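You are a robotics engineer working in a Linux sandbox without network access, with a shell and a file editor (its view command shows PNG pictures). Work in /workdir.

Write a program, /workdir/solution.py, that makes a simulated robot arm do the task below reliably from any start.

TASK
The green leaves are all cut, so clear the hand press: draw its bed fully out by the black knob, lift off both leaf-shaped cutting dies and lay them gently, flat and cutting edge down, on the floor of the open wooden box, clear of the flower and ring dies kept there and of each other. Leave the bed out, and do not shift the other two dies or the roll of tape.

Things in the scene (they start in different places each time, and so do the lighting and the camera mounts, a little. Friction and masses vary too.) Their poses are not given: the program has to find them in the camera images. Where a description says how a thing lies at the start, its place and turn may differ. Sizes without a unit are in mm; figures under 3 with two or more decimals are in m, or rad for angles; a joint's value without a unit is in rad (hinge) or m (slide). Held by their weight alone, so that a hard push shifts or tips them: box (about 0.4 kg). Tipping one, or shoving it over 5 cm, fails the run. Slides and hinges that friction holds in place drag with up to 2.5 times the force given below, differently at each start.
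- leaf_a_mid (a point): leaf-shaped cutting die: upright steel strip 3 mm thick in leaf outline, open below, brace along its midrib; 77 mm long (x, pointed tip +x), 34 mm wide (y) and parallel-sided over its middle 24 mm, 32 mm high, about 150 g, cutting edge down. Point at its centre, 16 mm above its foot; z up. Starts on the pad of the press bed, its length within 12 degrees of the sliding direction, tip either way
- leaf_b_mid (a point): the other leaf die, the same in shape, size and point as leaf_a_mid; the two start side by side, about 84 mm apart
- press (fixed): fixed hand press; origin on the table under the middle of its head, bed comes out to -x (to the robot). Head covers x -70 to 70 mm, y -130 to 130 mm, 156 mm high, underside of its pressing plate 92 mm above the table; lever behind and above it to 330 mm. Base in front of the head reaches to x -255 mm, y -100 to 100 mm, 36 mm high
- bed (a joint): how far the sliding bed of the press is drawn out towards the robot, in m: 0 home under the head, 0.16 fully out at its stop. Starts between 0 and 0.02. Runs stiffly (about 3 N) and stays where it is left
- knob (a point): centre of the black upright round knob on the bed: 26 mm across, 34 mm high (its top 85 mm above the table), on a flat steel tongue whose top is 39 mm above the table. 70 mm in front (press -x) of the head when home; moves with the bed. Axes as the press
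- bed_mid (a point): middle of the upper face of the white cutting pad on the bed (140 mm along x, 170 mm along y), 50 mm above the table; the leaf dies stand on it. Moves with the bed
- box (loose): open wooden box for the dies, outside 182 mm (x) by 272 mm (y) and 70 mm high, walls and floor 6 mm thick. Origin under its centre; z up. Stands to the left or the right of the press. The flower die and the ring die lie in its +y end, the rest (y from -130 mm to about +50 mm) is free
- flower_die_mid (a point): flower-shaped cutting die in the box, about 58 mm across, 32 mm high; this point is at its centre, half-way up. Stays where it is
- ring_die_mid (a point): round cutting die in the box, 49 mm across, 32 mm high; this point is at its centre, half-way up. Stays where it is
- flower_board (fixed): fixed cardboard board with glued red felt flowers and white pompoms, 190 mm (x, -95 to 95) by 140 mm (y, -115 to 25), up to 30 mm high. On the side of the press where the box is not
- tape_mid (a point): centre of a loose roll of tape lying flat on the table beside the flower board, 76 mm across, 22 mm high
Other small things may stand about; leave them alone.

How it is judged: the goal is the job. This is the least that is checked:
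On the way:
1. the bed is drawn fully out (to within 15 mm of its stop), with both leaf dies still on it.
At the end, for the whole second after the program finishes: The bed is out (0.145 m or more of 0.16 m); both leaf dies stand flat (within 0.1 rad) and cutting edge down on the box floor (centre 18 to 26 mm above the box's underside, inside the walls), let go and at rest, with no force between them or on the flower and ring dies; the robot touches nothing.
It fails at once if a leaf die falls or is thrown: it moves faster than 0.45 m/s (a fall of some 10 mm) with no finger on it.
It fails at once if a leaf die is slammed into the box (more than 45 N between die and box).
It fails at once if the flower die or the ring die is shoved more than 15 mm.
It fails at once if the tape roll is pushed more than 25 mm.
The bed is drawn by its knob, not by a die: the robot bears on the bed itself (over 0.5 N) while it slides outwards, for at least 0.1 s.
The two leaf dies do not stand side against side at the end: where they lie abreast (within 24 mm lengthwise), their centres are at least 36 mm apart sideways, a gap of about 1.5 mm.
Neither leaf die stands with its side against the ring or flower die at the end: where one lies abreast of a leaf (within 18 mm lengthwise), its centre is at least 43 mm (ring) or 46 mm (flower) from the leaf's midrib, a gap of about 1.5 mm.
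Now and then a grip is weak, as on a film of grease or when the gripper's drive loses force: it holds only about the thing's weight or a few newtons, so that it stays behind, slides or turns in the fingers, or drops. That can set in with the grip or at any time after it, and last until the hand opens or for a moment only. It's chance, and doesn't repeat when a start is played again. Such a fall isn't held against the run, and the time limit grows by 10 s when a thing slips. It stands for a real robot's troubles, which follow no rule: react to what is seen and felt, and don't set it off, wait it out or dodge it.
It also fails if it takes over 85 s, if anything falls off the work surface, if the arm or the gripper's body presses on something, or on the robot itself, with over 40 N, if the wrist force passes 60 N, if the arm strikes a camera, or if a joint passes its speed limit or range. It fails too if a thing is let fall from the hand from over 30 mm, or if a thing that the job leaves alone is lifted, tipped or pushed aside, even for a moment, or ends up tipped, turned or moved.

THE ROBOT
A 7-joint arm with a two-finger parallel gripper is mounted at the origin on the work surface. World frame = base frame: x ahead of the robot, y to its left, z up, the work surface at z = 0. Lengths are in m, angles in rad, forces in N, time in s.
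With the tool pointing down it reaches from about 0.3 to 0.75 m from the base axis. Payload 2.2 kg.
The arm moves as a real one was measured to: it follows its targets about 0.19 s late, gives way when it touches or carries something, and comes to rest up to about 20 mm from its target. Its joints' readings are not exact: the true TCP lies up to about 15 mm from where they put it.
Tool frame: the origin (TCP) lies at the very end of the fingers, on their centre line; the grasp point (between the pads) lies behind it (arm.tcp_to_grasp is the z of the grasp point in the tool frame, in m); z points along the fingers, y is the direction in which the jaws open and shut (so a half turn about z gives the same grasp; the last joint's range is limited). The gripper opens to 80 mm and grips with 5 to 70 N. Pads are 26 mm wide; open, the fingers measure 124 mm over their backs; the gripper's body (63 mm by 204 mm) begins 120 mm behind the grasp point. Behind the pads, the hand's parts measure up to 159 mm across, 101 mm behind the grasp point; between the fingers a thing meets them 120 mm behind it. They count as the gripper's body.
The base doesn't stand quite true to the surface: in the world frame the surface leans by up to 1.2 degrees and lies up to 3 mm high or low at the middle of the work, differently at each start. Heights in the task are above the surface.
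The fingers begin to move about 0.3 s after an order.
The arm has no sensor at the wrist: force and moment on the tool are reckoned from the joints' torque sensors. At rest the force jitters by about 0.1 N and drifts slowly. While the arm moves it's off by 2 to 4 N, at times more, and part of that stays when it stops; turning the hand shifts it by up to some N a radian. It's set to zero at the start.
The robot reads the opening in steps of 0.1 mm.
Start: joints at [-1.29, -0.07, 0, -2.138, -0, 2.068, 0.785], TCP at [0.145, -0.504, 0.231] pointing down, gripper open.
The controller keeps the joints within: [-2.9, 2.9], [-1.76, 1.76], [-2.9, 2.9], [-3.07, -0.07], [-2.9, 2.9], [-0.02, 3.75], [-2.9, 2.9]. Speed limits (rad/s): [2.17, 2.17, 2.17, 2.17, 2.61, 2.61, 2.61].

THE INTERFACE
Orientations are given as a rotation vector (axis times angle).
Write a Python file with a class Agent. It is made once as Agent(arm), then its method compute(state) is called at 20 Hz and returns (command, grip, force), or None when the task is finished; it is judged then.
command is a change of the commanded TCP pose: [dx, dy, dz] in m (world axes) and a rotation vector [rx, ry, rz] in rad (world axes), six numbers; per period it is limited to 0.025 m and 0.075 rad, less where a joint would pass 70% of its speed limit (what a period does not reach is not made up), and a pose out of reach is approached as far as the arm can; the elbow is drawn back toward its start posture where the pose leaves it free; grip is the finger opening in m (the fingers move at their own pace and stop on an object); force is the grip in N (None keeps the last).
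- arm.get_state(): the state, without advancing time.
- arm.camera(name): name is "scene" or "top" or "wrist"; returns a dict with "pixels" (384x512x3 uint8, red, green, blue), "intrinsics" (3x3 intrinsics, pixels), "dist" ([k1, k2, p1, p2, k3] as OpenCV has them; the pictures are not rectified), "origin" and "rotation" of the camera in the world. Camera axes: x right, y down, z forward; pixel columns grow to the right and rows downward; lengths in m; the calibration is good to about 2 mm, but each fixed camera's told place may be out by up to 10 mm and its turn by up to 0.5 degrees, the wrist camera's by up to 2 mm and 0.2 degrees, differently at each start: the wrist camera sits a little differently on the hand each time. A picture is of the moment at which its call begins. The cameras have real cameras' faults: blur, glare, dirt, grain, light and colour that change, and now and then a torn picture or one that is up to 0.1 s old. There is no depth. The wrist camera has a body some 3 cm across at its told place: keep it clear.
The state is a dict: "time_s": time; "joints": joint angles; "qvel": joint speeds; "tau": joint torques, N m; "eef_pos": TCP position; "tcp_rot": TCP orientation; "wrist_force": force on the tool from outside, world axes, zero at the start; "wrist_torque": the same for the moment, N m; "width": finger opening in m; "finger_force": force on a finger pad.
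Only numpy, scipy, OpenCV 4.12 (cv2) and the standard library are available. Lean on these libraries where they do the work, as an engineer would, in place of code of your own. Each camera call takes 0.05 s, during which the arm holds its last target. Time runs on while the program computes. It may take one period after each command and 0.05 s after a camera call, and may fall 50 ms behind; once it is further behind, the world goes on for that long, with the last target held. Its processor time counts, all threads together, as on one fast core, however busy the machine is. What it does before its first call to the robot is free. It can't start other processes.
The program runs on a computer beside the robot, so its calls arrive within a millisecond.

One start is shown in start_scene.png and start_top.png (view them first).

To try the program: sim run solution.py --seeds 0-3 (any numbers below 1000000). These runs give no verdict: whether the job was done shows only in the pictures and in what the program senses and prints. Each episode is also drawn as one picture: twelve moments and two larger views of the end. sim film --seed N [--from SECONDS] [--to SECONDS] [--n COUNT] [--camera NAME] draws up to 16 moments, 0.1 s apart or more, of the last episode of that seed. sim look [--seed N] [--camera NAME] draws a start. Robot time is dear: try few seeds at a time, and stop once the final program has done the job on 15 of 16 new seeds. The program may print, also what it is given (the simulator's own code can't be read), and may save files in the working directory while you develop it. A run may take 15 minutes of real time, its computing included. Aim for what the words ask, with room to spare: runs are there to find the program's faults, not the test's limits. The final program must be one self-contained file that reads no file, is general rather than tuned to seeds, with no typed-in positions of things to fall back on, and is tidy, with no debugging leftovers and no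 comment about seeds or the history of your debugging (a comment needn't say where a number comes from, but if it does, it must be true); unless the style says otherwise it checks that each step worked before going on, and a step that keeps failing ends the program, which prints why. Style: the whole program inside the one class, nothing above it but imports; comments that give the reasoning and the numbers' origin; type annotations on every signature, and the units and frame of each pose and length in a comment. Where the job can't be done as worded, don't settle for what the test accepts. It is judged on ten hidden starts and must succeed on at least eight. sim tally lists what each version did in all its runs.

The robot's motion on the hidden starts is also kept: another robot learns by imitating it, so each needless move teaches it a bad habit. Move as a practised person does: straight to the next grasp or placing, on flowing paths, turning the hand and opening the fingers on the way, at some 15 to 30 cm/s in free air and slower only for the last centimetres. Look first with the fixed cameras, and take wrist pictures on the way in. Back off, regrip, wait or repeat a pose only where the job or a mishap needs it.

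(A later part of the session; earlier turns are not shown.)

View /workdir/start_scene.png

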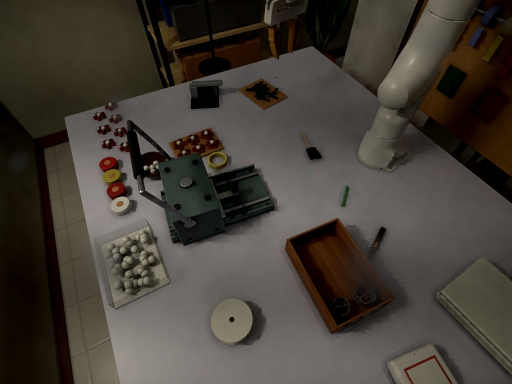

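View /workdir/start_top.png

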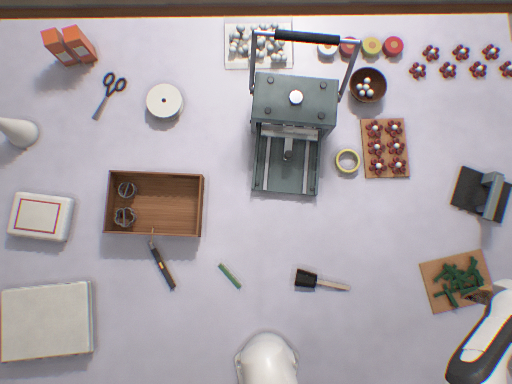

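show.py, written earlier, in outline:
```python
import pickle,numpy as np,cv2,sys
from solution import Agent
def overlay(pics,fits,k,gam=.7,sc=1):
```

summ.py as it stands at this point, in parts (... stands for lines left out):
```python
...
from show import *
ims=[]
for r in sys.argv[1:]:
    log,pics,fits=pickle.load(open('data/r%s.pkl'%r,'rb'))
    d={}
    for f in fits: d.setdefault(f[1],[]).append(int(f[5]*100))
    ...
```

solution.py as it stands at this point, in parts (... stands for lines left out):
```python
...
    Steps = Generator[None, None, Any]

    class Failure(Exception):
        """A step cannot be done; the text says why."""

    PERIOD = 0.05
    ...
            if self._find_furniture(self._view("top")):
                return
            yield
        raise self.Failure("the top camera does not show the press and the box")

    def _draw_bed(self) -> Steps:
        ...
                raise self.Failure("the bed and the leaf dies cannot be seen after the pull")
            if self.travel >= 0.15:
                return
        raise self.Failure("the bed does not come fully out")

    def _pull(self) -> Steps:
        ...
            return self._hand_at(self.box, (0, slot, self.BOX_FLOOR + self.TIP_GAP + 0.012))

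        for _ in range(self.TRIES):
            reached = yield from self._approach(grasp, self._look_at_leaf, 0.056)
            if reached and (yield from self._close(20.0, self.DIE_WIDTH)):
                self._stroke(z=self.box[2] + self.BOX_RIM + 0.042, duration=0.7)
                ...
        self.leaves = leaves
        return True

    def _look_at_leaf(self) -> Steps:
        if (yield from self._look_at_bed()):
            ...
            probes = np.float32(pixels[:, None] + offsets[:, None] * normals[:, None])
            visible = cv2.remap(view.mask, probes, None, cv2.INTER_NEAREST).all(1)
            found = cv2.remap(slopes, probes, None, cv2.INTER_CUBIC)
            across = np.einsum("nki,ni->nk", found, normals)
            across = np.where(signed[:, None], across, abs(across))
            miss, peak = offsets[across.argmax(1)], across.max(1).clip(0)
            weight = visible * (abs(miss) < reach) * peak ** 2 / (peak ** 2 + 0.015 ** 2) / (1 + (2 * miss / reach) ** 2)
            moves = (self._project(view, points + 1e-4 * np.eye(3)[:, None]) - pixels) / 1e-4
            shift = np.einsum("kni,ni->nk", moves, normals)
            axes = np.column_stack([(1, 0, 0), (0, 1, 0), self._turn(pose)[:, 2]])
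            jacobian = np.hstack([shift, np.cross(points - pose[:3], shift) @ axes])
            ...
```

```bash
cd /workdir; cp solution.py v1_solution.py; cat > solution.py <<'E'
from itertools import product
from types import SimpleNamespace
from typing import Any, Callable, Generator, Optional, Sequence

import cv2
import numpy as np
from scipy.spatial.transform import Rotation


class Agent:
    """Draws the press bed out by its knob, then moves both leaf dies into the box.

    The top camera gives the press and the box to a centimetre or two. The wrist camera then finds
    each target on the way in. Its told pose shares the joints' reading error, so a target seen
    with it is right relative to the fingers. The job is a generator that yields once a period.

    Units are m, rad, s and N, and the frame is the world's, unless a comment says otherwise.
      pose:  a thing's [x, y, z, tilt about x, tilt about y, yaw]; its origin is on its underside.
      hand:  the TCP's [x, y, z, yaw], fingers down; yaw is the heading of the tool's x axis.
      model: a thing's edges in its own frame, in rows of [point, 1 mm step along the edge, signed].
             On a signed edge the left side, seen from above, is the brighter one.
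      view:  an undistorted picture in log RGB, its camera, and a mask of the usable pixels.
    """

    Steps = Generator[None, None, Any]  # a part of the job: yields each period, returns its result

    class Failure(Exception):
        """A step cannot be done; the text says why."""

    PERIOD = 0.05  # s, the control rate of 20 Hz
    LAG = 0.19  # s, by which the arm follows its target
    SPEED = 0.25  # m/s; with the ramps of a stroke, long moves peak near 0.3 m/s
    TRIES = 4  # of one step, before the program gives up

    # Sizes from the task, in m; heights are above the table. The bed's frame is the press's,
    # carried along by the bed.
    TRAVEL = 0.16
    KNOB_X, KNOB_TOP, KNOB_WIDTH = -0.14, 0.085, 0.026
    PAD_TOP = 0.05
    DIE_HEIGHT, DIE_WIDTH = 0.032, 0.034
    BOX_FLOOR, BOX_RIM = 0.006, 0.07
    # One side of a leaf's outline from the tip back, in mm in its frame, read off wrist pictures.
    LEAF_SIDE = ((39, 0), (27, 10), (12, 17), (-12, 17), (-27.5, 14), (-36.5, 7))

    OUT_ENOUGH = 0.152  # m of travel: the task's 0.145 plus twice the scatter of the measurement
    TIP_GAP = 0.008  # m from fingertips to a die's foot: the pads hold most of it, and it lands first
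    CARRY = 0.115  # m, TCP height in transit: a held die passes 35 mm above the box's rim
    WIDE, NARROW = 0.056, 0.048  # m, openings: 11 mm spare a side to grasp, 7 mm to let go
    KNOB_GRIP, DIE_GRIP = 30.0, 20.0  # N, many times the bed's 7.5 N drag and a die's 1.5 N weight

    # Weights on log R, G, B. LIGHT is brightness; WOOD is high where it is orange and dark.
    LIGHT = (1 / 3, 1 / 3, 1 / 3)
    WOOD = (0.7, 0.0, -1.0)

    def __init__(self, arm: Any) -> None:
        cv2.setNumThreads(1)  # all threads' time counts, and the pictures are too small to gain
        self.arm = arm
        self.leaf_model = self._leaf_edges()
        self.outline = np.array([(x, side * y, 0) for x, y in self.LEAF_SIDE for side in (1, -1)]) / 1000
        self.lens_maps: dict = {}

        self.state = arm.get_state()
        self.sent_pos = np.array(self.state["eef_pos"])  # the commanded TCP pose, summed up here
        self.sent_rot = Rotation.from_rotvec(self.state["tcp_rot"])
        self.goal = np.append(self.sent_pos, self.sent_rot.as_euler("ZYX")[0])  # hand, after all strokes
        self.strokes: list = []  # (start time, duration, change of hand)
        self.trim = np.zeros(6)  # shift and rotation vector added to overcome the joints' friction
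        self.anchored = False  # True while the hand rests against what it holds
        self.opening, self.force = 0.08, self.KNOB_GRIP

        self.bed, self.box = np.zeros(6), np.zeros(6)  # poses, set by the survey
        self.travel = 0.01  # m that the bed is out; the middle of its starting range until seen
        self.bed_seen = False  # by the wrist camera
        self.waiting: list = []  # leaves yet to move, the next one first: pose, sure, on_pad
        self.placed: list = []  # poses of the leaves in the box
        self.script = self._job()

    def compute(self, state: dict) -> Optional[tuple]:
        """Advances the job by one period."""
        self.state = state
        try:
            next(self.script)
        except StopIteration:
            return None
        except self.Failure as failure:
            print(f"Stopped: {failure}.")
            return None
        return self._command(), self.opening, self.force

    # ------------------------------------------------------------------------------- the job

    def _job(self) -> Steps:
        yield from self._survey()
        yield from self._draw_bed()
        while self.waiting:
            yield from self._move_leaf(self.waiting[0])
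            self.placed.append(self.waiting.pop(0).pose)
        yield from self._settle()
        print("Done: the bed is out and both leaf dies stand in the box.")

    def _survey(self) -> Steps:
        """Finds the press and the box. A torn picture is soon replaced by a good one."""
        for _ in range(self.TRIES):
            if self._find_furniture(self._view("top")):
                return
            yield
        raise self.Failure("the top camera does not show the press and the box")

    def _draw_bed(self) -> Steps:
        """Pulls the bed out, and checks by sight while the hand heads for the first leaf."""
        def knob() -> np.ndarray:
            # The pads cover the knob's upper 28 mm, and the tips stay 18 mm above the tongue.
            return self._hand_at(self.bed, (self.KNOB_X, 0, 0.057))

        for _ in range(self.TRIES):
            # From 50 mm above the knob the camera sees the rails and the bed's front together.
            self._stroke(self._time_to(knob()), z=self.bed[2] + self.KNOB_TOP + 0.05)
            yield from self._approach(knob, self._look_at_bed, "knob")
            if (yield from self._grip(knob, self._look_at_bed, self.KNOB_WIDTH, self.KNOB_GRIP)):
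                yield from self._pull()
            yield from self._release(self.WIDE, self.bed[2] + 0.125, self.bed[2] + self.KNOB_TOP)

            # The leaves start 42 mm to either side of the pad's middle. The one nearer the box
            # goes first, so that neither is carried over the other.
            side = np.sign(self._local(self.bed, self.box[:3])[1])
            self.waiting = [SimpleNamespace(pose=self._on(self.bed, (0, y, self.PAD_TOP)), sure=False, on_pad=True)
                            for y in (0.042 * side, -0.042 * side)]
            if self.travel >= self.OUT_ENOUGH:
                self._glide(self._hand_at(self.waiting[0].pose, (0, 0, 0)))
            yield from self._wait(0.3)  # for the fingers to rise out of the way of the base's front
            for _ in range(self.TRIES):
                if (yield from self._look_at_bed()):
                    break
                yield
            else:
                raise self.Failure("the wrist camera does not show the bed after the pull")
            if self.travel >= self.OUT_ENOUGH:
                return
            print(f"The bed is only {1000 * self.travel:.0f} mm out; taking the knob again.")
        raise self.Failure("the bed does not come fully out")

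    def _pull(self) -> Steps:
        """Draws the gripped knob until the bed's stop halts the hand or the knob slips out."""
        start, out = self.state["eef_pos"].copy(), -self._turn(self.bed)[:, 0]
        length = self.TRAVEL - self.travel
        # The brisk stroke ends short. A creep overlaps its end and meets the stop too slowly to
        # jolt the dies. The arm gives about 1 mm per N, so 40 mm beyond the stop is the limit.
        aim = self.goal[:3] + out * max(length - 0.012, 0)
        end = self._stroke(0.5 + length / 0.16, xy=aim[:2], z=aim[2])
        moved = [0.0] * 3
        while self.state["width"] > self.KNOB_WIDTH - 0.009:
            moved.append((self.state["eef_pos"] - start) @ out)
            beyond = (self._reference(self._now())[:3] - start) @ out - moved[-1]
            if self._now() > end + self.LAG and (beyond > 0.04 or (beyond > 0.016 and moved[-1] - moved[-3] < 0.001)):
                break
            if moved[-1] > length + 0.025:
                break  # the fingers must be sliding along the knob
            if self._now() > end - 0.6:
                self._creep(0.045 * out)
            yield
        drawn = float(np.clip(moved[-1], 0, length + 0.01))
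        self.bed[:3] += out * drawn
        self.travel = min(self.travel + drawn, self.TRAVEL)

    def _move_leaf(self, leaf: SimpleNamespace) -> Steps:
        """Brings one leaf into the box, finding and taking it again if it gets away."""
        def grasp() -> np.ndarray:
            return self._hand_at(leaf.pose, (0, 0, self.TIP_GAP))

        for _ in range(self.TRIES):
            yield from self._approach(grasp, self._look_at_leaves, "leaf die")
            if not (yield from self._grip(grasp, self._look_at_leaves, self.DIE_WIDTH, self.DIE_GRIP)):
                print("The grasp missed the leaf die; looking again.")
                leaf.sure = False
                yield from self._release(self.WIDE, self.bed[2] + 0.125, self.bed[2] + self.KNOB_TOP)
                continue

            gap = self.state["eef_pos"][2] - leaf.pose[2]  # m, fingertips above the die's foot
            delivered = yield from self._while_held(self._carry(gap))
            # The leaf is under the hand, or has flown on with it for the 0.15 s of its fall.
            now = self._now()
            drift = self._reference(now) - self._reference(now - 0.15)
            spot = self.state["eef_pos"] + np.append(drift[:2], 0)
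            leaf.pose = np.append(spot, (0, 0, self.goal[3]))
            leaf.pose[2], leaf.on_pad = self._support(spot)
            leaf.sure = False
            yield from self._release(self.NARROW, self.box[2] + self.CARRY, self.box[2] + self.BOX_RIM)

            if not (delivered and (yield from self._look_at_placed(leaf))):
                print("The leaf die is not where it should be; looking for it.")
                yield from self._find_fallen(leaf)
            if self._rests_in_box(leaf.pose):
                return
        raise self.Failure("a leaf die keeps getting away")

    def _carry(self, gap: float) -> Steps:
        """Lifts the gripped leaf and sets it down in the box; its foot is gap m below the TCP."""
        slot = self._choose_slot()

        def rest() -> np.ndarray:
            return self._hand_at(self._on(self.box, (*slot[:2], self.BOX_FLOOR), slot[2]), (0, 0, gap))

        yield from self._lift()
        self.firm_width = self.state["width"]
        for _ in range(self.TRIES):
            yield from self._approach(rest, self._look_at_box, "box")
            if (yield from self._set_down(rest)):
                return
            print("The leaf die met something above the box's floor; trying again.")
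            self._halt()
            self._stroke(0.7, z=self.box[2] + self.CARRY)
            yield from self._settle()
        raise self.Failure("the way down into the box is blocked")

    def _lift(self) -> Steps:
        """Rises until the gripped leaf may move sideways. A grip that fades at once is made anew."""
        low, high = self.goal[2], max(self.box[2], self.bed[2]) + self.CARRY
        for _ in range(self.TRIES):
            self._stroke(0.4 + (high - low) / 0.2, z=high)
            while self._firm() and self._reference(self._now())[2] < high - 0.025:
                yield
            self.anchored = False
            if self._firm():
                return
            print("The grip went weak; putting the leaf die back to grip it again.")
            self._halt()
            self._stroke(0.3, z=low)
            yield from self._settle()
            self.opening = self.NARROW
            yield from self._wait(0.45)  # the fingers' 0.3 s delay, and their way out
            yield from self._close(self.DIE_WIDTH, self.DIE_GRIP)
        raise self.Failure("the grip on a leaf die keeps going weak")

    def _set_down(self, rest: Callable[[], np.ndarray]) -> Steps:
        """Lowers the held leaf until the floor bears it. False if it is stopped far too high."""
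        # The fingers bend more as a die slides to their tips: the width shrinks by 0.3 mm for
        # about 5 mm. Such a die hangs up to 25 mm low, so the slow part starts that much sooner.
        slid = not self._firm() or self.state["width"] < self.firm_width - 0.0003
        margin = 0.042 if slid else 0.017  # m; the creep covers 7 mm of it during the brisk stroke
        end = self._stroke(0.5 + (self.goal[2] - rest()[2] - margin) / 0.2, z=rest()[2] + margin)
        yield from self._wait(0.1)
        yield from self._steer(rest, self._look_at_box, end)

        forces, heights = [], []
        while self.goal[2] > rest()[2] - 0.045:
            forces.append(self.state["wrist_force"][2])
            heights.append(self.state["eef_pos"][2])
            # The reckoned force has an offset of some N in motion; the descent's median is its zero.
            push, above = forces[-1] - np.median(forces), heights[-1] - rest()[2]
            stalled = len(heights) > 6 and push > 3.5 and heights[-3] - heights[-1] < 0.0012
            if push > 14 or stalled:
                if above > 0.035:
                    return False
                if above < 0.006 or push > 14:
                    return True
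                self.force = 5.0  # it touched early, so it hangs askew: let the floor level it
            if self._now() > end - 0.45:
                self._creep(np.array([0, 0, -0.03]))
            yield
        raise self.Failure("the box's floor is not felt")

    def _find_fallen(self, leaf: SimpleNamespace) -> Steps:
        """Searches about leaf.pose for a leaf standing on the table, the box's floor or the pad."""
        spot, yaw = leaf.pose.copy(), self.goal[3]
        ahead, left = np.array([np.cos(yaw), np.sin(yaw)]), np.array([-np.sin(yaw), np.cos(yaw)])
        self.opening = 0.08
        # From 40 mm short of the spot the fingers do not hide it. Side views see behind walls.
        for aside in (0, 0.07, -0.07):
            stand = np.array([*(spot[:2] - 0.04 * ahead + aside * left), self.box[2] + 0.14, yaw])
            self._stroke(self._time_to(stand), xy=stand[:2], z=stand[2], yaw=yaw)
            yield from self._settle()
            view = self._view("wrist")
            for other in self.placed + [other.pose for other in self.waiting[1:]]:
                self._hide(view, self._world(other, self.outline + (0, 0, self.DIE_HEIGHT)))
            found = []
            for level in (self.box[2] + self.BOX_FLOOR / 2, self.bed[2] + self.PAD_TOP):
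                guesses = self._variants(np.array([*spot[:2], level, 0, 0, 0]), yaws=np.arange(0, 2 * np.pi, 0.1))
                pose = self._search(view, self.leaf_model, self.LIGHT, guesses, 0.11, 0.0015)
                support, on_pad = self._support(pose[:3])
                if abs(support - level) < 0.02:
                    pose[2] = support
                    found.append((*self._refine_leaf(view, pose), on_pad))
            pose, score, on_pad = max(found, key=self._second, default=(spot, 0, False))
            if score > 0.42:  # above what wood grain, the other dies or a toppled leaf score
                leaf.pose, leaf.sure, leaf.on_pad = pose, True, on_pad
                return
        raise self.Failure("a leaf die slipped out and is not seen standing upright nearby")

    # --------------------------------------------------------------- reaching and gripping

    def _approach(self, target: Callable[[], np.ndarray], look: Callable[[], Steps], name: str) -> Steps:
        """Glides to above a target hand, steering by wrist pictures, until it is time to descend."""
        end, next_look, seen = self._glide(target()), 0.0, False
        while True:
            gap = np.linalg.norm(self.state["eef_pos"][:2] - self.goal[:2])
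            if self.opening > 0 and gap < 0.2:
                self.opening = self.WIDE
            # Over the last 22 mm the descent blends in; the hand is in line before the tips are low.
            if seen and gap < 0.022 and abs(self._reference(self._now())[3] - self.goal[3]) < 0.1:
                return
            if gap < 0.11 and self._now() >= next_look:
                if (yield from self._steer(target, look, end)):
                    seen = gap < 0.065  # from further off the pictures are blurred by the speed
                next_look = self._now() + 0.15
            if self._now() > end + 2.5:
                raise self.Failure(f"the wrist camera does not show the {name}")
            yield

    def _steer(self, target: Callable[[], np.ndarray], look: Callable[[], Steps], end: float) -> Steps:
        """Takes one look, and bends the path to reach the corrected target by the time end."""
        if not (yield from look()):
            return False
        self._glide(target(), max(0.4, end - self._now()))
        return True

    def _grip(self, target: Callable[[], np.ndarray], look: Callable[[], Steps], width: float, force: float) -> Steps:
        """Descends to a target hand and grips. False if the tips land on something or hold nothing."""
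        free = self.state["wrist_force"][2]
        end = self._stroke(0.5 + (self.goal[2] - target()[2]) / 0.18, z=target()[2])
        yield from self._wait(0.1)
        if (yield from self._steer(target, look, 0.0)):
            self._stroke(0.4, z=target()[2])
        # The order to close takes 0.3 s, so it goes out just before the hand arrives.
        while self._now() < end - 0.2:
            if self.state["wrist_force"][2] > free + 12:  # N, thrice the error in motion
                return False
            yield
        return (yield from self._close(width, force))

    def _close(self, width: float, force: float) -> Steps:
        """Closes the fingers. True if they stop on something of the given width."""
        self.opening, self.force = 0.0, force
        deadline = self._now() + 1.2
        yield from self._wait(0.3)
        while not self._firm() and self._now() < deadline:
            yield
        self.anchored = True
        return abs(self.state["width"] - width) < 0.006

    def _firm(self) -> bool:
        """Whether the pads press about as hard as they were ordered to."""
        return self.state["finger_force"] > 0.8 * self.force

    def _while_held(self, steps: Steps) -> Steps:
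        """Runs steps to their end, or returns False as soon as the fingers close past the die."""
        for _ in steps:
            yield
            if self.state["width"] < self.DIE_WIDTH - 0.007:
                return False
        return True

    def _release(self, opening: float, height: float, clear: float) -> Steps:
        """Lets go and rises to the TCP z height; returns on passing the z clear."""
        self.opening, self.anchored = opening, True
        self._halt()
        # The target comes back to the hand during the fingers' delay, or the arm would spring.
        here = self.state["eef_pos"]
        self._stroke(0.3, xy=here[:2], z=here[2])
        deadline = self._now() + 1.2
        yield from self._wait(0.3)
        while self.state["width"] < min(opening - 0.01, 0.038) and self._now() < deadline:
            yield
        self.anchored = False
        self._stroke(0.4 + abs(height - here[2]) / 0.22, z=height)
        while self._reference(self._now())[2] < clear:
            yield

    # ----------------------------------------------------------------------- room in the box

    def _support(self, point: np.ndarray) -> tuple:
        """The z of the surface under a point, and whether that surface is the pad."""
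        on_bed, in_box = self._local(self.bed, point), self._local(self.box, point)
        if np.all(abs(on_bed[:2] - (0.005, 0)) < (0.07, 0.085)):
            return self.bed[2] + self.PAD_TOP, True
        if np.all(abs(in_box[:2]) < (0.088, 0.133)):
            return self.box[2] + self.BOX_FLOOR, False
        return (self.bed[2] + self.box[2]) / 2, False

    def _room(self, points: np.ndarray) -> tuple:
        """Least distances from sets of points in the box's frame: to its walls, to the dies in it."""
        walls = np.minimum(0.085 - abs(points[..., 0]), 0.13 - abs(points[..., 1]))
        dies = 0.056 - points[..., 1]  # the flower and ring dies keep beyond this y
        for other in self.placed:
            beyond = abs(self._local(other, self._world(self.box, points))[..., :2]) - (0.039, 0.017)
            dies = np.minimum(dies, np.linalg.norm(beyond.clip(0), axis=-1) + beyond.max(-1).clip(None, 0))
        return walls.min(-1), dies.min(-1)

    def _with_fingers(self) -> np.ndarray:
        """Points in a leaf's frame that cover it and the backs of the narrowly open fingers."""
        return np.vstack([self.outline, list(product((-0.013, 0.013), np.linspace(-0.046, 0.046, 7), (0,)))])

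    def _choose_slot(self) -> np.ndarray:
        """[x, y, yaw] in the box's frame with 10 mm of room all round, as near the middle as can be.

        Above the middle the wrist camera sees all walls, and room is left for the second leaf.
        """
        slots = np.array(list(product(np.arange(-10, 11, 2) * 0.004, np.arange(-26, 9) * 0.004, (0, np.pi / 2))))
        shapes = np.array([self._world(np.array([0, 0, 0, 0, 0, yaw]), self._with_fingers()) for yaw in (0, np.pi / 2)])
        room = np.minimum(*self._room(shapes[(slots[:, 2] > 0).astype(int)] + (slots * (1, 1, 0))[:, None]))
        # A mm of room is worth 50 mm of way, and 3 mm of it a quarter turn of the hand.
        return slots[np.argmax(room.clip(None, 0.01) - abs(slots) @ (0.02, 0.02, 0.002))]

    def _rests_in_box(self, pose: np.ndarray) -> bool:
        """Whether a leaf at this pose may stay: in the box, and clear of the other dies."""
        walls, dies = self._room(self._local(self.box, self._world(pose, self.outline)))
        finger_room, _ = self._room(self._local(self.box, self._world(pose, self._with_fingers())))
        # One that fell against a wall might lean on it, so it is moved if the fingers fit beside it.
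        return dies > 0.004 and (walls > 0.003 or (walls > -0.006 and finger_room < -0.006))

    # -------------------------------------------------------------------------------- motion

    def _now(self) -> float:
        """The time, which camera calls advance within a period."""
        return self.arm.get_state()["time_s"]

    def _wait(self, duration: float) -> Steps:
        end = self._now() + duration
        while self._now() < end - 1e-3:
            yield

    def _settle(self) -> Steps:
        """Lets the arm finish its strokes."""
        yield from self._wait(max(start + span for start, span, _ in self.strokes) + self.LAG - self._now())

    def _reference(self, time: float) -> np.ndarray:
        """The planned hand at a time. Strokes are half cosines that add up, so corners are rounded."""
        hand = self.goal.copy()
        for start, span, change in self.strokes:
            if time < start + span:
                hand -= change * (1 + np.cos(np.pi * max(time - start, 0) / span)) / 2
        return hand

    def _stroke(self, duration: float, xy: Optional[np.ndarray] = None, z: Optional[float] = None,
                yaw: Optional[float] = None) -> float:
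        """Starts to move the given parts of the hand's goal to new values; returns the end time."""
        goal, now = self.goal.copy(), self._now()
        for part, value in ((slice(0, 2), xy), (2, z), (3, yaw)):
            if value is not None:
                goal[part] = value
        self.strokes.append((now, duration, goal - self.goal))
        self.goal = goal
        return now + duration

    def _creep(self, velocity: np.ndarray) -> None:
        """Called each period, adds a steady velocity in m/s that builds up in 0.4 s."""
        aim = self.goal[:3] + velocity * self.PERIOD
        self._stroke(0.4, xy=aim[:2], z=aim[2])

    def _time_to(self, hand: np.ndarray) -> float:
        """Duration of a level move to a hand: 0.45 s for the ramps, turning at about 0.8 rad/s."""
        way = hand - self._reference(self._now())
        return 0.45 + max(np.linalg.norm(way[:2]) / self.SPEED, abs(way[3]) / 0.8)

    def _glide(self, hand: np.ndarray, duration: Optional[float] = None) -> float:
        """Starts a move to a hand's x, y and yaw; returns the end time."""
        return self._stroke(duration or self._time_to(hand), xy=hand[:2], yaw=hand[3])

    def _halt(self) -> None:
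        """Drops what is left of all strokes."""
        self.goal, self.strokes = self._reference(self._now()), []

    def _hand_at(self, pose: np.ndarray, point: Sequence[float]) -> np.ndarray:
        """The hand at a point in a thing's frame, with the jaws along the thing's y axis.

        Of the two yaws that do so, the one with the camera outwards keeps the last joint mid-range.
        """
        position = self._world(pose, np.array(point))
        outward = np.arctan2(position[1], position[0]) / 2
        return np.append(position, outward + (pose[5] - outward + np.pi / 2) % np.pi - np.pi / 2)

    def _command(self) -> np.ndarray:
        """This period's change of the commanded pose: the reference plus the trim."""
        def down(yaw: float) -> Rotation:
            return Rotation.from_euler("ZX", [yaw, np.pi])

        state = self.arm.get_state()
        ahead = self._reference(state["time_s"] + self.PERIOD)
        due = self._reference(state["time_s"] + self.PERIOD - self.LAG)  # where the arm should be now
        if self.anchored:
            self.trim *= 0.8  # friction turns round with the next move, which the old trim would bend
        else:
            # Friction leaves the arm up to 10 mm short. That error is integrated at 2.5 /s, slow
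            # against the lag, and only under some 4 cm/s: in fast moves it would wind up.
            error = np.append(due[:3] - state["eef_pos"],
                              (down(due[3]) * Rotation.from_rotvec(state["tcp_rot"]).inv()).as_rotvec())
            speed = abs(ahead - due) / self.LAG
            level = np.linalg.norm(speed[:2])
            speeds = np.array([level, level, max(level, speed[2]), level, level, max(level, speed[3] / 5)])
            calm = 1 / (1 + (speeds / 0.04) ** 2)
            bound = np.repeat([0.008, 0.04], 3)  # m and rad; larger errors are contact, not friction
            self.trim += self.PERIOD * (2.5 * calm * error.clip(-bound, bound) - 2 * (1 - calm) * self.trim)
            self.trim = self.trim.clip(-3 * bound, 3 * bound)

        # Both parts stay just inside the limits per period, so that the sum kept here stays true.
        shift = ahead[:3] + self.trim[:3] - self.sent_pos
        shift *= 0.024 / max(np.linalg.norm(shift), 0.024)
        turn = (Rotation.from_rotvec(self.trim[3:]) * down(ahead[3]) * self.sent_rot.inv()).as_rotvec()
        turn *= 0.07 / max(np.linalg.norm(turn), 0.07)
        self.sent_pos = self.sent_pos + shift
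        self.sent_rot = Rotation.from_rotvec(turn) * self.sent_rot
        return np.append(shift, turn)

    # ------------------------------------------------------------------------ finding things
    # Scores run from 0 (chance) to 1. The press and the box score 0.7 or more in ordinary pictures
    # and a leaf 0.45 or more; the limits leave room below that for blur and glare. The yields spread
    # the computing over periods, so that the arm keeps moving.

    def _find_furniture(self, view: SimpleNamespace) -> bool:
        """Sets the poses of the bed and the box from a fixed camera's view."""
        # In log(R/G), less the table's, the press is near -0.1 and wood above 0.25 in any light.
        warmth = cv2.GaussianBlur(view.logs[..., 0] - view.logs[..., 1], (0, 0), 1.0)
        warmth -= np.median(warmth)
        press = self._find_patch(view, np.clip(-warmth / 0.08, 0, 1), 0.156,
                                 [(-0.07, 0.07, 0.12), (-0.26, -0.07, 0.09)], np.arange(-0.7, 0.71, 0.1))
        box = self._find_patch(view, np.clip(warmth / 0.25, 0, 1), 0.05,
                               [(-0.095, 0.095, 0.14)], np.arange(-0.6, 0.61, 0.15))
        fits = []
        for pose, model, mix in ((press, self._press_edges(), self.LIGHT), (box, self._box_edges(box, view), self.WOOD)):
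            pose = self._search(view, model, mix, self._variants(pose, yaws=np.arange(-0.09, 0.091, 0.03)), 0.025, 0.003)
            fits.append(self._refine(view, model, mix, pose, (0.01, 0.01, 0.001, 0.001, 0.001, 0.05)))
        (press, press_score), (self.box, box_score) = fits
        self.bed = self._on(press, (-self.travel, 0, 0))

        # The outline is the same after a half turn; the end with the grey dies in it is +y.
        end = np.array(list(product(np.arange(-0.06, 0.061, 0.003), np.arange(0.07, 0.106, 0.003), (0.038,))))
        plus, minus = (np.percentile(self._sample(warmth, self._project(view, self._world(self.box, end * (1, y, 1)))[None]), 15)
                       for y in (1, -1))
        if minus < 0.5 * plus:
            self.box[5] += np.pi
        return min(press_score, box_score) > 0.35

    def _look_at_bed(self) -> Steps:
        """Updates the bed's pose and travel from a new wrist picture."""
        view = self._view("wrist")
        if not (yield from self._fit_bed(view, 0.045)):
            return False
        self._measure_travel(view)
        return True

    def _fit_bed(self, view: SimpleNamespace, reach: float) -> Steps:
        """Updates the bed's pose, searching up to reach m from the present one."""
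        head = np.array(list(product((-0.072, 0.07), (-0.13, 0.13), (0.092, 0.156))))  # press frame
        self._hide(view, self._world(self.bed, head + (self.travel, 0, 0)))
        model = self._bed_edges()
        # At first, height and yaw carry the errors of the joints, the table and the top camera.
        guesses = [self.bed] if self.bed_seen else self._variants(self.bed, (0, -0.012, 0.012), (0, -0.03, 0.03))
        pose = self._search(view, model, self.LIGHT, guesses, reach, 0.002 if self.bed_seen else 0.0025)
        yield
        pose, score = self._refine(view, model, self.LIGHT, pose, (0.01, 0.01, 0.01, 0.005, 0.005, 0.03))
        if score > 0.45:
            self.bed, self.bed_seen = pose, True
        return score > 0.45

    def _measure_travel(self, view: SimpleNamespace) -> None:
        """Reads the bed's travel from how far ahead of it the base's front edge lies, if in view."""
        travels = np.arange(-0.01, min(self.travel + 0.025, self.TRAVEL + 0.01), 0.001)
        across = [y for y in np.arange(-0.096, 0.097, 0.004) if abs(y) > 0.018]  # beside the tongue
        lines = np.array([[(travel - 0.255, y, 0.028) for y in across] for travel in travels])  # bed frame
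        pixels = self._project(view, self._world(self.bed, lines))
        # Brightness plus twice the warmth: the edge of the teal base outdoes that of its shadow.
        shade = self._sample(cv2.transform(view.logs, np.float32([[2.3, -1.6, 0.3]])), pixels)
        valid = self._sample(view.mask, pixels)
        both = valid[:-4] * valid[4:]
        step = ((shade[:-4] - shade[4:]) * both).sum(1) / np.maximum(both.sum(1), 12)
        if step.max() > 0.25:
            self.travel = float(np.clip(travels[2 + step.argmax()], 0, self.TRAVEL))

    def _look_at_leaves(self) -> Steps:
        """Updates the next leaf from a new wrist picture, and the other one while it is unsure."""
        view, leaf = self._view("wrist"), self.waiting[0]
        if leaf.on_pad:
            yield from self._fit_bed(view, 0.015)  # the wide pad gives the height better than a leaf
        found = self._fit_leaf(view, leaf)
        for other in self.waiting[1:]:
            if not other.sure:
                yield
                self._fit_leaf(view, other)
        return found

    def _look_at_placed(self, leaf: SimpleNamespace) -> Steps:
        """Checks, as the hand rises, that the leaf stands upright where it was let go."""
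        for _ in range(self.TRIES):
            view = self._view("wrist")
            pose = self._search(view, self.leaf_model, self.LIGHT,
                                self._variants(leaf.pose, yaws=(0, np.pi)), 0.012, 0.0012)
            pose, score = self._refine_leaf(view, pose)
            if score > 0.35:
                leaf.pose = pose
                return True
            yield from self._wait(0.1)
        return False

    def _fit_leaf(self, view: SimpleNamespace, leaf: SimpleNamespace) -> bool:
        """Updates a leaf's pose, if enough of it is in view."""
        if leaf.on_pad:
            leaf.pose[2] = self._on(self.bed, (*self._local(self.bed, leaf.pose[:3])[:2], self.PAD_TOP))[2]
        # The veins repeat after 18 mm, so a leaf cut off by the picture's edge may fit one vein out.
        points = self._world(leaf.pose, self.leaf_model[:, :3])
        shifts = np.outer((0,) if leaf.sure else (0, 0.02), self._turn(self.bed)[:, 0])
        if self._sample(view.mask, self._project(view, points + shifts[:, None])).mean(1).min() < 0.65:
            return False
        # A leaf starts within 12 degrees of the slide, tip either way.
        yaws = (0, -0.07, 0.07) if leaf.sure else np.add.outer((0, np.pi), np.arange(-0.21, 0.22, 0.07)).ravel()
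        pose = self._search(view, self.leaf_model, self.LIGHT, self._variants(leaf.pose, yaws=yaws),
                            0.022 if leaf.sure else 0.035, 0.0012)
        pose, score = self._refine_leaf(view, pose)
        if score > 0.35:
            leaf.pose, leaf.sure = pose, leaf.sure or score > 0.5
        return score > 0.35

    def _refine_leaf(self, view: SimpleNamespace, pose: np.ndarray) -> tuple:
        """Pose and score of a leaf whose height and tilt are given by what it stands on."""
        return self._refine(view, self.leaf_model, self.LIGHT, pose, (0.005, 0.005, 2e-4, 1e-3, 1e-3, 0.1))

    def _look_at_box(self) -> Steps:
        """Updates the box's pose from a new wrist picture, taken with a leaf in the hand."""
        view = self._view("wrist")
        held = list(product((-0.044, 0.044), (-0.019, 0.019), (-0.028, 0.012)))  # tool frame
        self._hide(view, view.tcp + view.tool.apply(held))
        model = self._box_edges(self.box, view)
        # The height shows only with opposite walls in view; once a leaf is down it is known.
        guesses = self._variants(self.box, (0,) if self.placed else (0, -0.009, 0.009))
        pose = self._search(view, model, self.WOOD, guesses, 0.04, 0.002)
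        yield
        pose, score = self._refine(view, model, self.WOOD, pose, (0.01, 0.01, 0.002, 0.004, 0.004, 0.03))
        if score > 0.45:
            self.box = pose
        return score > 0.45

    # --------------------------------------------------------------------------- edge models
    # Lines are (corners, height, signed), in mm in the thing's frame. Sizes that the task does not
    # give (head plate, rails, tongue, bed front, the pad's offset, veins) were read off pictures.

    @staticmethod
    def _edges(lines: list, spacing: float) -> np.ndarray:
        """A model, in m, with a point every spacing mm along the lines."""
        rows = []
        for corners, height, signed in lines:
            corners = np.array(corners, float)
            for start, end in zip(corners[:-1], corners[1:]):
                length = np.linalg.norm(end - start)
                count = max(1, round(length / spacing))
                for share in (np.arange(count) + 0.5) / count:
                    rows.append((*(start + share * (end - start)), height, *(end - start) / length, 0, signed))
        return np.array(rows) / (*[1000] * 6, 1)

    @staticmethod
    def _strip(x0: float, x1: float, y0: float, y1: float, height: float) -> list:
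        """Both edges of a strip along x, in mm: a bright one if y0 < y1, else a dark one."""
        return [([(x0, y0), (x1, y0)], height, True), ([(x1, y1), (x0, y1)], height, True)]

    def _rails(self, x0: float, x1: float) -> list:
        """The two steel rails on the base between two x in mm."""
        return self._strip(x0, x1, 54, 66, 28) + self._strip(x0, x1, -66, -54, 28)

    def _press_edges(self) -> np.ndarray:
        """The press from above: head plate, the base's front and sides, and the rails."""
        head = [(-70, 120), (70, 120), (70, -120), (-70, -120)]
        return self._edges([(head, 150, True), ([(-255, -100), (-255, 100)], 28, True)]
                           + self._strip(-255, -100, 100, -100, 36) + self._rails(-255, -100), 8)

    def _bed_edges(self) -> np.ndarray:
        """Knob, tongue, bed front and pad, with the base's long edges, which sliding does not alter."""
        front = 1000 * self.travel - 245  # just inside the base's front end
        disc = [(-140 + 13 * np.cos(a), -13 * np.sin(a)) for a in np.linspace(0, 2 * np.pi, 33)]
        lines = [(disc, 85, True), ([(-80, 84), (-80, 14)], 39, True), ([(-80, -14), (-80, -84)], 39, True)]
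        lines += self._strip(-120, -82, -12, 12, 39) + self._strip(front, front + 170, 100, -100, 36)
        if front < -110:
            lines += self._rails(front, -95)
        if self.travel > 0.04:
            lines.append(([(-65, -85), (75, -85), (75, 85), (-65, 85), (-65, -85)], 50, True))
        return self._edges(lines, 5)

    def _box_edges(self, box: np.ndarray, view: SimpleNamespace) -> np.ndarray:
        """The box's outline for a view: the foot of a wall seen from outside, else its rim."""
        x, y, _ = 1000 * self._local(box, view.origin)
        corners = np.array([(-1, -1), (1, -1), (1, 1), (-1, 1), (-1, -1)])
        lines = []
        for wall, outside in enumerate((y < -136, x > 91, y > 136, x < -91)):
            lines.append((corners[wall:wall + 2] * (91, 136), 0 if outside else 70, True))
        return self._edges(lines, 5)

    def _leaf_edges(self) -> np.ndarray:
        """A leaf's top: the outline, darker or lighter than the ground, and ribs over dark cells."""
        lines = [([*self.LEAF_SIDE, *[(x, -y) for x, y in self.LEAF_SIDE[::-1]]], 32, False)]
        for x0, x1 in ((-30, -20), (-14, -2), (5, 29)):  # the midrib, between the veins' roots
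            lines += self._strip(x0, x1, -1.7, 1.7, 32)
        for root, side in product((0.6, -17.8), (1, -1)):
            for offset, order in ((-2.1, -side), (2.1, side)):
                lines.append(([(root + offset + 0.83 * y, side * y) for y in (2.5, 12)][::order], 32, True))
        return self._edges(lines, 1.5)

    # ------------------------------------------------------------------ geometry and vision

    @staticmethod
    def _turn(pose: np.ndarray) -> np.ndarray:
        """A pose's rotation matrix."""
        return cv2.Rodrigues(np.array([pose[3], pose[4], 0.0]))[0] @ cv2.Rodrigues(np.array([0.0, 0.0, pose[5]]))[0]

    def _world(self, pose: np.ndarray, points: np.ndarray) -> np.ndarray:
        """Points in a thing's frame, given in the world's."""
        return points @ self._turn(pose).T + pose[:3]

    def _local(self, pose: np.ndarray, points: np.ndarray) -> np.ndarray:
        """Points in the world's frame, given in a thing's."""
        return (points - pose[:3]) @ self._turn(pose)

    def _on(self, pose: np.ndarray, point: Sequence[float], yaw: float = 0.0) -> np.ndarray:
        """The pose of something at a point and yaw in a thing's frame."""
        return np.append(self._world(pose, np.array(point)), pose[3:] + (0, 0, yaw))

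    @staticmethod
    def _variants(pose: np.ndarray, heights: Sequence[float] = (0,), yaws: Sequence[float] = (0,)) -> list:
        """A pose, raised and turned by every pair of the given amounts."""
        return [pose + (0, 0, height, 0, 0, yaw) for height, yaw in product(heights, yaws)]

    @staticmethod
    def _second(pair: tuple) -> float:
        return pair[1]

    @staticmethod
    def _project(view: SimpleNamespace, points: np.ndarray) -> np.ndarray:
        """The pixels (column, row) of world points."""
        rays = (points - view.origin) @ view.matrix.T
        return rays[..., :2] / np.maximum(rays[..., 2:], 0.01)

    @staticmethod
    def _sample(image: np.ndarray, pixels: np.ndarray) -> np.ndarray:
        """An image's values at a 2-D array of pixels; zero outside it."""
        return cv2.remap(image, np.ascontiguousarray(pixels, np.float32), None, cv2.INTER_LINEAR)

    def _hide(self, view: SimpleNamespace, corners: np.ndarray) -> None:
        """Masks out what lies behind the convex body with these world corners."""
        cv2.fillConvexPoly(view.mask, cv2.convexHull(self._project(view, corners).astype(np.int32)), 0)

    def _view(self, name: str) -> SimpleNamespace:
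        """Takes a picture. The median drops dead pixels; in logs, contrast is free of the lighting."""
        width = self.arm.get_state()["width"]
        shot = self.arm.camera(name)
        lens, size, turn = shot["intrinsics"], shot["pixels"].shape[1::-1], Rotation.from_rotvec(shot["rotation"])
        if name not in self.lens_maps:
            self.lens_maps[name] = cv2.initUndistortRectifyMap(lens, shot["dist"], None, lens, size, cv2.CV_16SC2)
        pixels = cv2.remap(cv2.medianBlur(shot["pixels"], 3), *self.lens_maps[name], cv2.INTER_LINEAR,
                           borderMode=cv2.BORDER_REPLICATE)
        mask = np.zeros(size[::-1], np.uint8)
        mask[4:-4, 4:-4] = 1
        view = SimpleNamespace(logs=cv2.LUT(pixels, np.log(np.arange(256, dtype=np.float32) + 10)), mask=mask,
                               origin=np.array(shot["origin"]), focal=lens[0, 0], matrix=lens @ turn.as_matrix().T)
        if name == "wrist":
            # The picture may be older than the state, so the tool's pose is taken from the camera's,
            # through its told mount (tool frame). The fingers are wedges, padded by a few mm.
            view.tool = turn * Rotation.from_rotvec([-0.1747, -0.1763, 1.5645]).inv()
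            view.tcp = view.origin - view.tool.apply([0.0654, 0.0203, -0.1847])
            for side in (1, -1):
                finger = [(x, side * (width / 2 + y), z) for x in (-0.016, 0.016)
                          for z, back in ((0.002, 0.005), (-0.06, 0.03), (-0.125, 0.042)) for y in (-0.002, back)]
                self._hide(view, view.tcp + view.tool.apply(finger))
        return view

    @staticmethod
    def _plan(view: SimpleNamespace, image: np.ndarray, corner: np.ndarray, cell: float, size: Sequence[int]) -> np.ndarray:
        """An image laid on the level plane through a world corner: columns along x, cell m each."""
        cells = np.column_stack([(cell, 0, 0), (0, cell, 0), corner - view.origin])
        return cv2.warpPerspective(image, view.matrix @ cells, (int(size[0]), int(size[1])),
                                   flags=cv2.INTER_LINEAR | cv2.WARP_INVERSE_MAP)

    def _find_patch(self, view: SimpleNamespace, colour: np.ndarray, height: float, blocks: list, yaws: np.ndarray) -> np.ndarray:
        """The pose at which a shape holds the most of a colour, with the least in a border round it.

        The shape is seen at the z height and made of blocks (x from, x to, half width) in its frame.
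        """
        cell, corner = 0.008, np.array([0.0, -0.85, height])  # the plan covers all the arm can reach
        plan = self._plan(view, colour, corner, cell, (140, 213))
        x, y = np.meshgrid(*[np.arange(-38, 39) * cell] * 2)
        best, best_score = np.zeros(6), -np.inf
        for yaw in yaws:
            along, across = np.cos(yaw) * x + np.sin(yaw) * y, np.cos(yaw) * y - np.sin(yaw) * x
            away = np.min([np.maximum(np.maximum(x0 - along, along - x1), abs(across) - half) for x0, x1, half in blocks], 0)
            inside, border = away < 0, (away >= 0) & (away < 0.025)
            kernel = np.float32(inside / inside.sum() - border / border.sum())
            _, score, _, at = cv2.minMaxLoc(cv2.filter2D(plan, -1, kernel, borderType=cv2.BORDER_CONSTANT))
            if score > best_score:
                best, best_score = np.array([*(corner[:2] + cell * np.array(at)), 0, 0, 0, yaw]), score
        return best

    @staticmethod
    def _slopes(image: np.ndarray) -> np.ndarray:
        """An image's gradient, per pixel."""
        return cv2.merge([cv2.Sobel(image, -1, 1, 0, scale=1 / 8), cv2.Sobel(image, -1, 0, 1, scale=1 / 8)])

    @staticmethod
    def _directions(vectors: np.ndarray) -> np.ndarray:
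        """2-D vectors, and the same at the doubled angle, which is blind to an edge's sign."""
        x, y = vectors[..., 0], vectors[..., 1]
        return np.stack([x, y, x * x - y * y, 2 * x * y], -1)

    def _search(self, view: SimpleNamespace, model: np.ndarray, mix: tuple, guesses: list, reach: float, cell: float) -> np.ndarray:
        """The guessed pose, shifted by up to reach m in x and y, whose edges best match the view's.

        Picture and model are both laid on a level plane, in cells of cell m. There a shift of the
        thing is a shift of its template, and one correlation tries them all.
        """
        height = guesses[0][2] + model[:, 2].mean()
        traces = []
        for guess in guesses:
            rays = self._world(guess, np.stack([model[:, :3], model[:, :3] + model[:, 3:6]])) - view.origin
            traces.append(view.origin[:2] + rays[..., :2] * (height - view.origin[2]) / rays[..., 2:])
        low, margin = np.min(traces, (0, 1, 2)), round(reach / cell)
        size = np.ceil((np.max(traces, (0, 1, 2)) - low) / cell).astype(int) + 1
        corner = np.append(low - margin * cell, height)

        blur = max(0.8, 0.8 * cell * view.focal / (view.origin[2] - height))  # pixels, against aliasing
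        image = cv2.GaussianBlur(cv2.transform(view.logs, np.float32([mix])), (0, 0), blur)
        slopes = self._slopes(self._plan(view, image, corner, cell, size + 2 * margin))
        valid = cv2.erode(self._plan(view, view.mask, corner, cell, size + 2 * margin), None)
        # Edges well above the grain (4 % a cell) count alike, so that glare cannot outvote the rest.
        slopes *= (valid / np.sqrt(slopes[..., 0] ** 2 + slopes[..., 1] ** 2 + 0.04 ** 2))[..., None]
        signed = model[:, 6] > 0
        depth = 2 if signed.all() else 4
        field = np.ascontiguousarray(self._directions(slopes)[..., :depth])

        best, best_score = guesses[0], -np.inf
        for guess, (points, ahead) in zip(guesses, traces):
            normals = (ahead - points)[:, ::-1] * (-1, 1)
            wanted = self._directions(normals / np.linalg.norm(normals, axis=1, keepdims=True))
            wanted *= np.where(signed[:, None], (1, 1, 0, 0), (0, 0, 1, 1))
            template = np.zeros((size[1], size[0], depth), np.float32)
            columns, rows = np.rint((points - low) / cell).astype(int).T
            np.add.at(template, (rows, columns), wanted[:, :depth])
            _, score, _, at = cv2.minMaxLoc(cv2.matchTemplate(field, template, cv2.TM_CCORR))
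            score *= 1 - 4 * abs(guess[2] - guesses[0][2])  # another height must fit better: 4 % a cm
            if score > best_score:
                best, best_score = guess + np.append((np.array(at) - margin) * cell, np.zeros(4)), score
        return best

    def _refine(self, view: SimpleNamespace, model: np.ndarray, mix: tuple, guess: np.ndarray, spread: Sequence[float]) -> tuple:
        """The pose that puts a model on the view's edges to a fraction of a pixel, and its score.

        Each round finds the edge along each point's normal and takes a robust Gauss-Newton step.
        spread is how far each part of the guessed pose may be out; it holds what the view leaves open.
        """
        slopes = self._slopes(cv2.GaussianBlur(cv2.transform(view.logs, np.float32([mix])), (0, 0), 1.0))
        pose, prior, signed = guess.copy(), np.diag(4 / np.square(spread)), model[:, 6] > 0
        for reach in (4, 3, 2, 2, 2):  # pixels
            points = self._world(pose, model[:, :3])
            pixels = self._project(view, points)
            normals = (self._project(view, self._world(pose, model[:, :3] + model[:, 3:6])) - pixels)[:, ::-1] * (1, -1)
            normals /= np.linalg.norm(normals, axis=1, keepdims=True)
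            offsets = np.arange(-reach, reach + 0.1, 0.25)
            probes = np.float32(pixels[:, None] + offsets[:, None] * normals[:, None])
            visible = self._sample(view.mask, probes).all(1)
            found = cv2.remap(slopes, probes, None, cv2.INTER_CUBIC)
            across = np.einsum("nki,ni->nk", found, normals)
            across = np.where(signed[:, None], across, abs(across))
            miss, peak = offsets[across.argmax(1)], across.max(1).clip(0)
            # Edges as faint as the grain (1.5 % a pixel), or far from the model, count for less.
            weight = visible * (abs(miss) < reach) * peak ** 2 / (peak ** 2 + 0.015 ** 2) / (1 + (2 * miss / reach) ** 2)
            moves = (self._project(view, points + 1e-4 * np.eye(3)[:, None]) - pixels) / 1e-4
            shift = np.einsum("kni,ni->nk", moves, normals)  # pixels along the normal per m
            axes = np.column_stack([(1, 0, 0), (0, 1, 0), self._turn(pose)[:, 2]])
            jacobian = np.hstack([shift, np.cross(points - pose[:3], shift) @ axes])
            pose += np.linalg.solve(jacobian.T @ (jacobian * weight[:, None]) + prior,
                                    jacobian.T @ (weight * miss) + prior @ (guess - pose))

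        # The score is how well the gradients agree with the normals, over 40 % of the model at least.
        middle = len(offsets) // 2
        square = (found[:, middle] ** 2).sum(1)
        agree = np.where(signed, across[:, middle] / np.sqrt(square + 0.02 ** 2),
                         (2 * across[:, middle] ** 2 - square) / (square + 0.02 ** 2))
        return pose, float(agree[visible].sum() / max(visible.sum(), 0.4 * len(model)))
E
cat > off2.py <<'E'
import pickle,time,numpy as np,sys
from solution import Agent
from show import *
class Arm:
    def get_state(s): return s.st
    def camera(s,n): return s.c
def mk(log,pics):
    arm=Arm();arm.st=pics[0][1];arm.c=pics[0][2];a=Agent(arm);a.fits=[];rf=a._refine
    def ref(v,m,mix,g,sp):
        r=rf(v,m,mix,g,sp);a.fits.append((a.k,' ',m,g,r[0].copy(),r[1],0,v.mask,v.origin,v.matrix));return r
    a._refine=ref;a.k=0;a._find_furniture(a._view('top'));return a,arm
def run(g):
    try:
        while 1: next(g)
    except StopIteration as e: return e.value
if __name__=='__main__':
  for r in (0,1,2,5,6,7,8,9):
    log,pics,fits=pickle.load(open('data/r%s.pkl'%r,'rb'))
    rel=[l[0] for i,l in enumerate(log) if i and l[4]>0 and log[i-1][4]==0][1:]
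    cl=[l[0] for i,l in enumerate(log) if i and 'close' in log[i-1][5] and 'close' not in l[5]][1:]
    lz=[[f for f in fits if f[1]=='_look_at_leaf' and pics[f[0]][1]['time_s']<c['time_s']][-1][4][2] for c in cl]
    print(r,'touch z',[round(1e3*(a['eef_pos'][2]-(c['eef_pos'][2]-z))-6,1) for a,c,z in zip(rel,cl,lz)],'leafz',np.array(lz)*1e3-50)
    ks=[f[0] for f in fits if 'box' in f[1]]
    for name,mix in (('R.7',(.7,0,-1)),('R1',(1,0,-1)),('R.4',(.4,0,-1))):
        out=[]
        for grp in ([k for k in ks if pics[k][1]['time_s']<16],[k for k in ks if pics[k][1]['time_s']>16]):
            Agent.WOOD=mix;a,arm=mk(log,pics)
            for k in grp:
                a.k=k;arm.st=pics[k][1];arm.c=pics[k][2];run(a._look_at_box());out.append('%s%d'%((a.box[:3]*1e3).round().astype(int),a.fits[-1][5]*100))
            out.append('|')
        print('  ',name,*out,'%.2f'%a.box[5])
E
python3 off2.py
```

```text
0 touch z [np.float64(3.2), np.float64(2.7)] leafz [6.1 6.5]
   R.7 [ 437 -384    3]77 [ 435 -394   -5]95 [ 435 -394   -5]93 | [ 437 -389    3]95 [ 436 -390    3]96 [ 435 -392    3]97 | -0.10
   R1 [ 437 -384    3]76 [ 435 -392    1]97 [ 434 -392    2]94 | [ 437 -393    3]97 [ 436 -392    2]96 [ 435 -392    3]97 | -0.10
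   R.4 [ 432 -388   -3]91 [ 436 -394   -4]95 [ 435 -394   -4]92 | [ 437 -389    3]95 [ 436 -390    3]96 [ 435 -392    3]97 | -0.10
1 touch z [np.float64(5.4), np.float64(3.6)] leafz [5.  2.7]
   R.7 [476 371   0]52 [477 381  -9]86 | [478 377   0]94 [475 381   0]96 [476 387   0]94 | -0.01
   R1 [476 381   0]54 [477 380 -10]87 | [478 382   0]90 [474 384   9]88 [475 381   1]80 | -0.01
   R.4 [458 393   0]33 [477 381  -9]85 | [478 383   0]95 [469 389   0]95 [476 387   0]91 | -0.01
2 touch z [np.float64(-3.8), np.float64(-3.9)] leafz [0.4 1.3]
   R.7 [ 439 -419   -2]93 [ 438 -419   -3]95 [ 437 -417   -4]91 | [ 440 -415   -1]95 [ 439 -417   -3]96 [ 439 -417   -3]98 | 0.04
   R1 [ 439 -417   -2]95 [ 438 -416   -3]97 [ 437 -417   -4]91 | [ 440 -415   -1]95 [ 439 -417   -3]97 [ 439 -417   -3]98 | 0.04
   R.4 [ 439 -415   -3]94 [ 438 -419   -3]96 [ 437 -417   -3]91 | [ 440 -418   -1]96 [ 439 -417   -3]94 [ 439 -417   -3]98 | 0.04
5 touch z [np.float64(-4.5)] leafz [3.1 5.9]
   R.7 [ 480 -297   -4]97 [ 480 -299   -6]98 [ 481 -301  -15]97 | | 0.10
   R1 [ 480 -297   -4]97 [ 480 -299   -6]97 [ 481 -301  -15]97 | | 0.10
   R.4 [ 480 -297   -4]98 [ 480 -299   -6]98 [ 481 -301  -15]97 | | 0.10
6 touch z [np.float64(8.6), np.float64(7.6)] leafz [7.6 7.7]
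   R.7 [ 442 -385    7]95 [ 441 -383    8]97 [ 440 -384    8]91 | [ 443 -386   11]91 [ 442 -383   10]96 [ 442 -385    8]98 | 0.09
   R1 [ 442 -385    6]95 [ 441 -385    8]97 [ 440 -384    8]91 | [ 443 -386   11]90 [ 442 -383   11]96 [ 442 -385    8]97 | 0.09
   R.4 [ 442 -383    9]95 [ 436 -387    1]93 [ 443 -388   -8]95 | [ 437 -376    2]76 [ 438 -389    3]95 [ 442 -387    3]92 | 0.09
7 touch z [np.float64(7.9), np.float64(11.1)] leafz [ 6.7 10.5]
   R.7 [441 332  -1]42 [450 332   2]82 [453 333  -7]87 | [447 333   0]86 [451 335  -2]97 [453 339  -1]92 | 0.02
   R1 [441 331   0]41 [450 331   2]73 [453 333  -7]87 | [447 333   0]88 [451 334  -2]97 [451 337   9]97 | 0.01
   R.4 [440 332  -1]43 [450 332   2]84 [453 333  -7]87 | [447 333  -8]92 [446 332  -9]96 [452 339  -1]96 | 0.02
8 touch z [np.float64(5.4), np.float64(5.6)] leafz [3.1 3.9]
   R.7 [ 464 -424    8]87 [ 463 -420    6]94 [ 462 -420    6]94 | [ 462 -416    0]38 [ 464 -423    8]91 [ 463 -422    6]95 | -0.02
   R1 [ 464 -417   10]77 [ 463 -419    6]95 [ 462 -420    6]94 | [ 465 -416    2]87 [ 464 -421    5]91 [ 463 -421    5]95 | -0.02
   R.4 [ 458 -422    3]83 [ 463 -420    5]94 [ 457 -420    5]88 | [ 458 -420    1]92 [ 459 -419    1]87 [ 464 -424    1]90 | -0.02
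9 touch z [np.float64(8.4)] leafz [3.5 3.6]
   R.7 [ 545 -407   11]73 [ 545 -411    4]97 [ 546 -412   -5]91 | | 0.09
   R1 [ 546 -411    7]85 [ 545 -414    7]91 [ 543 -409    7]88 | | 0.09
   R.4 [ 541 -410    0]82 [ 546 -413    0]96 [ 546 -413   -9]94 | | 0.09
```

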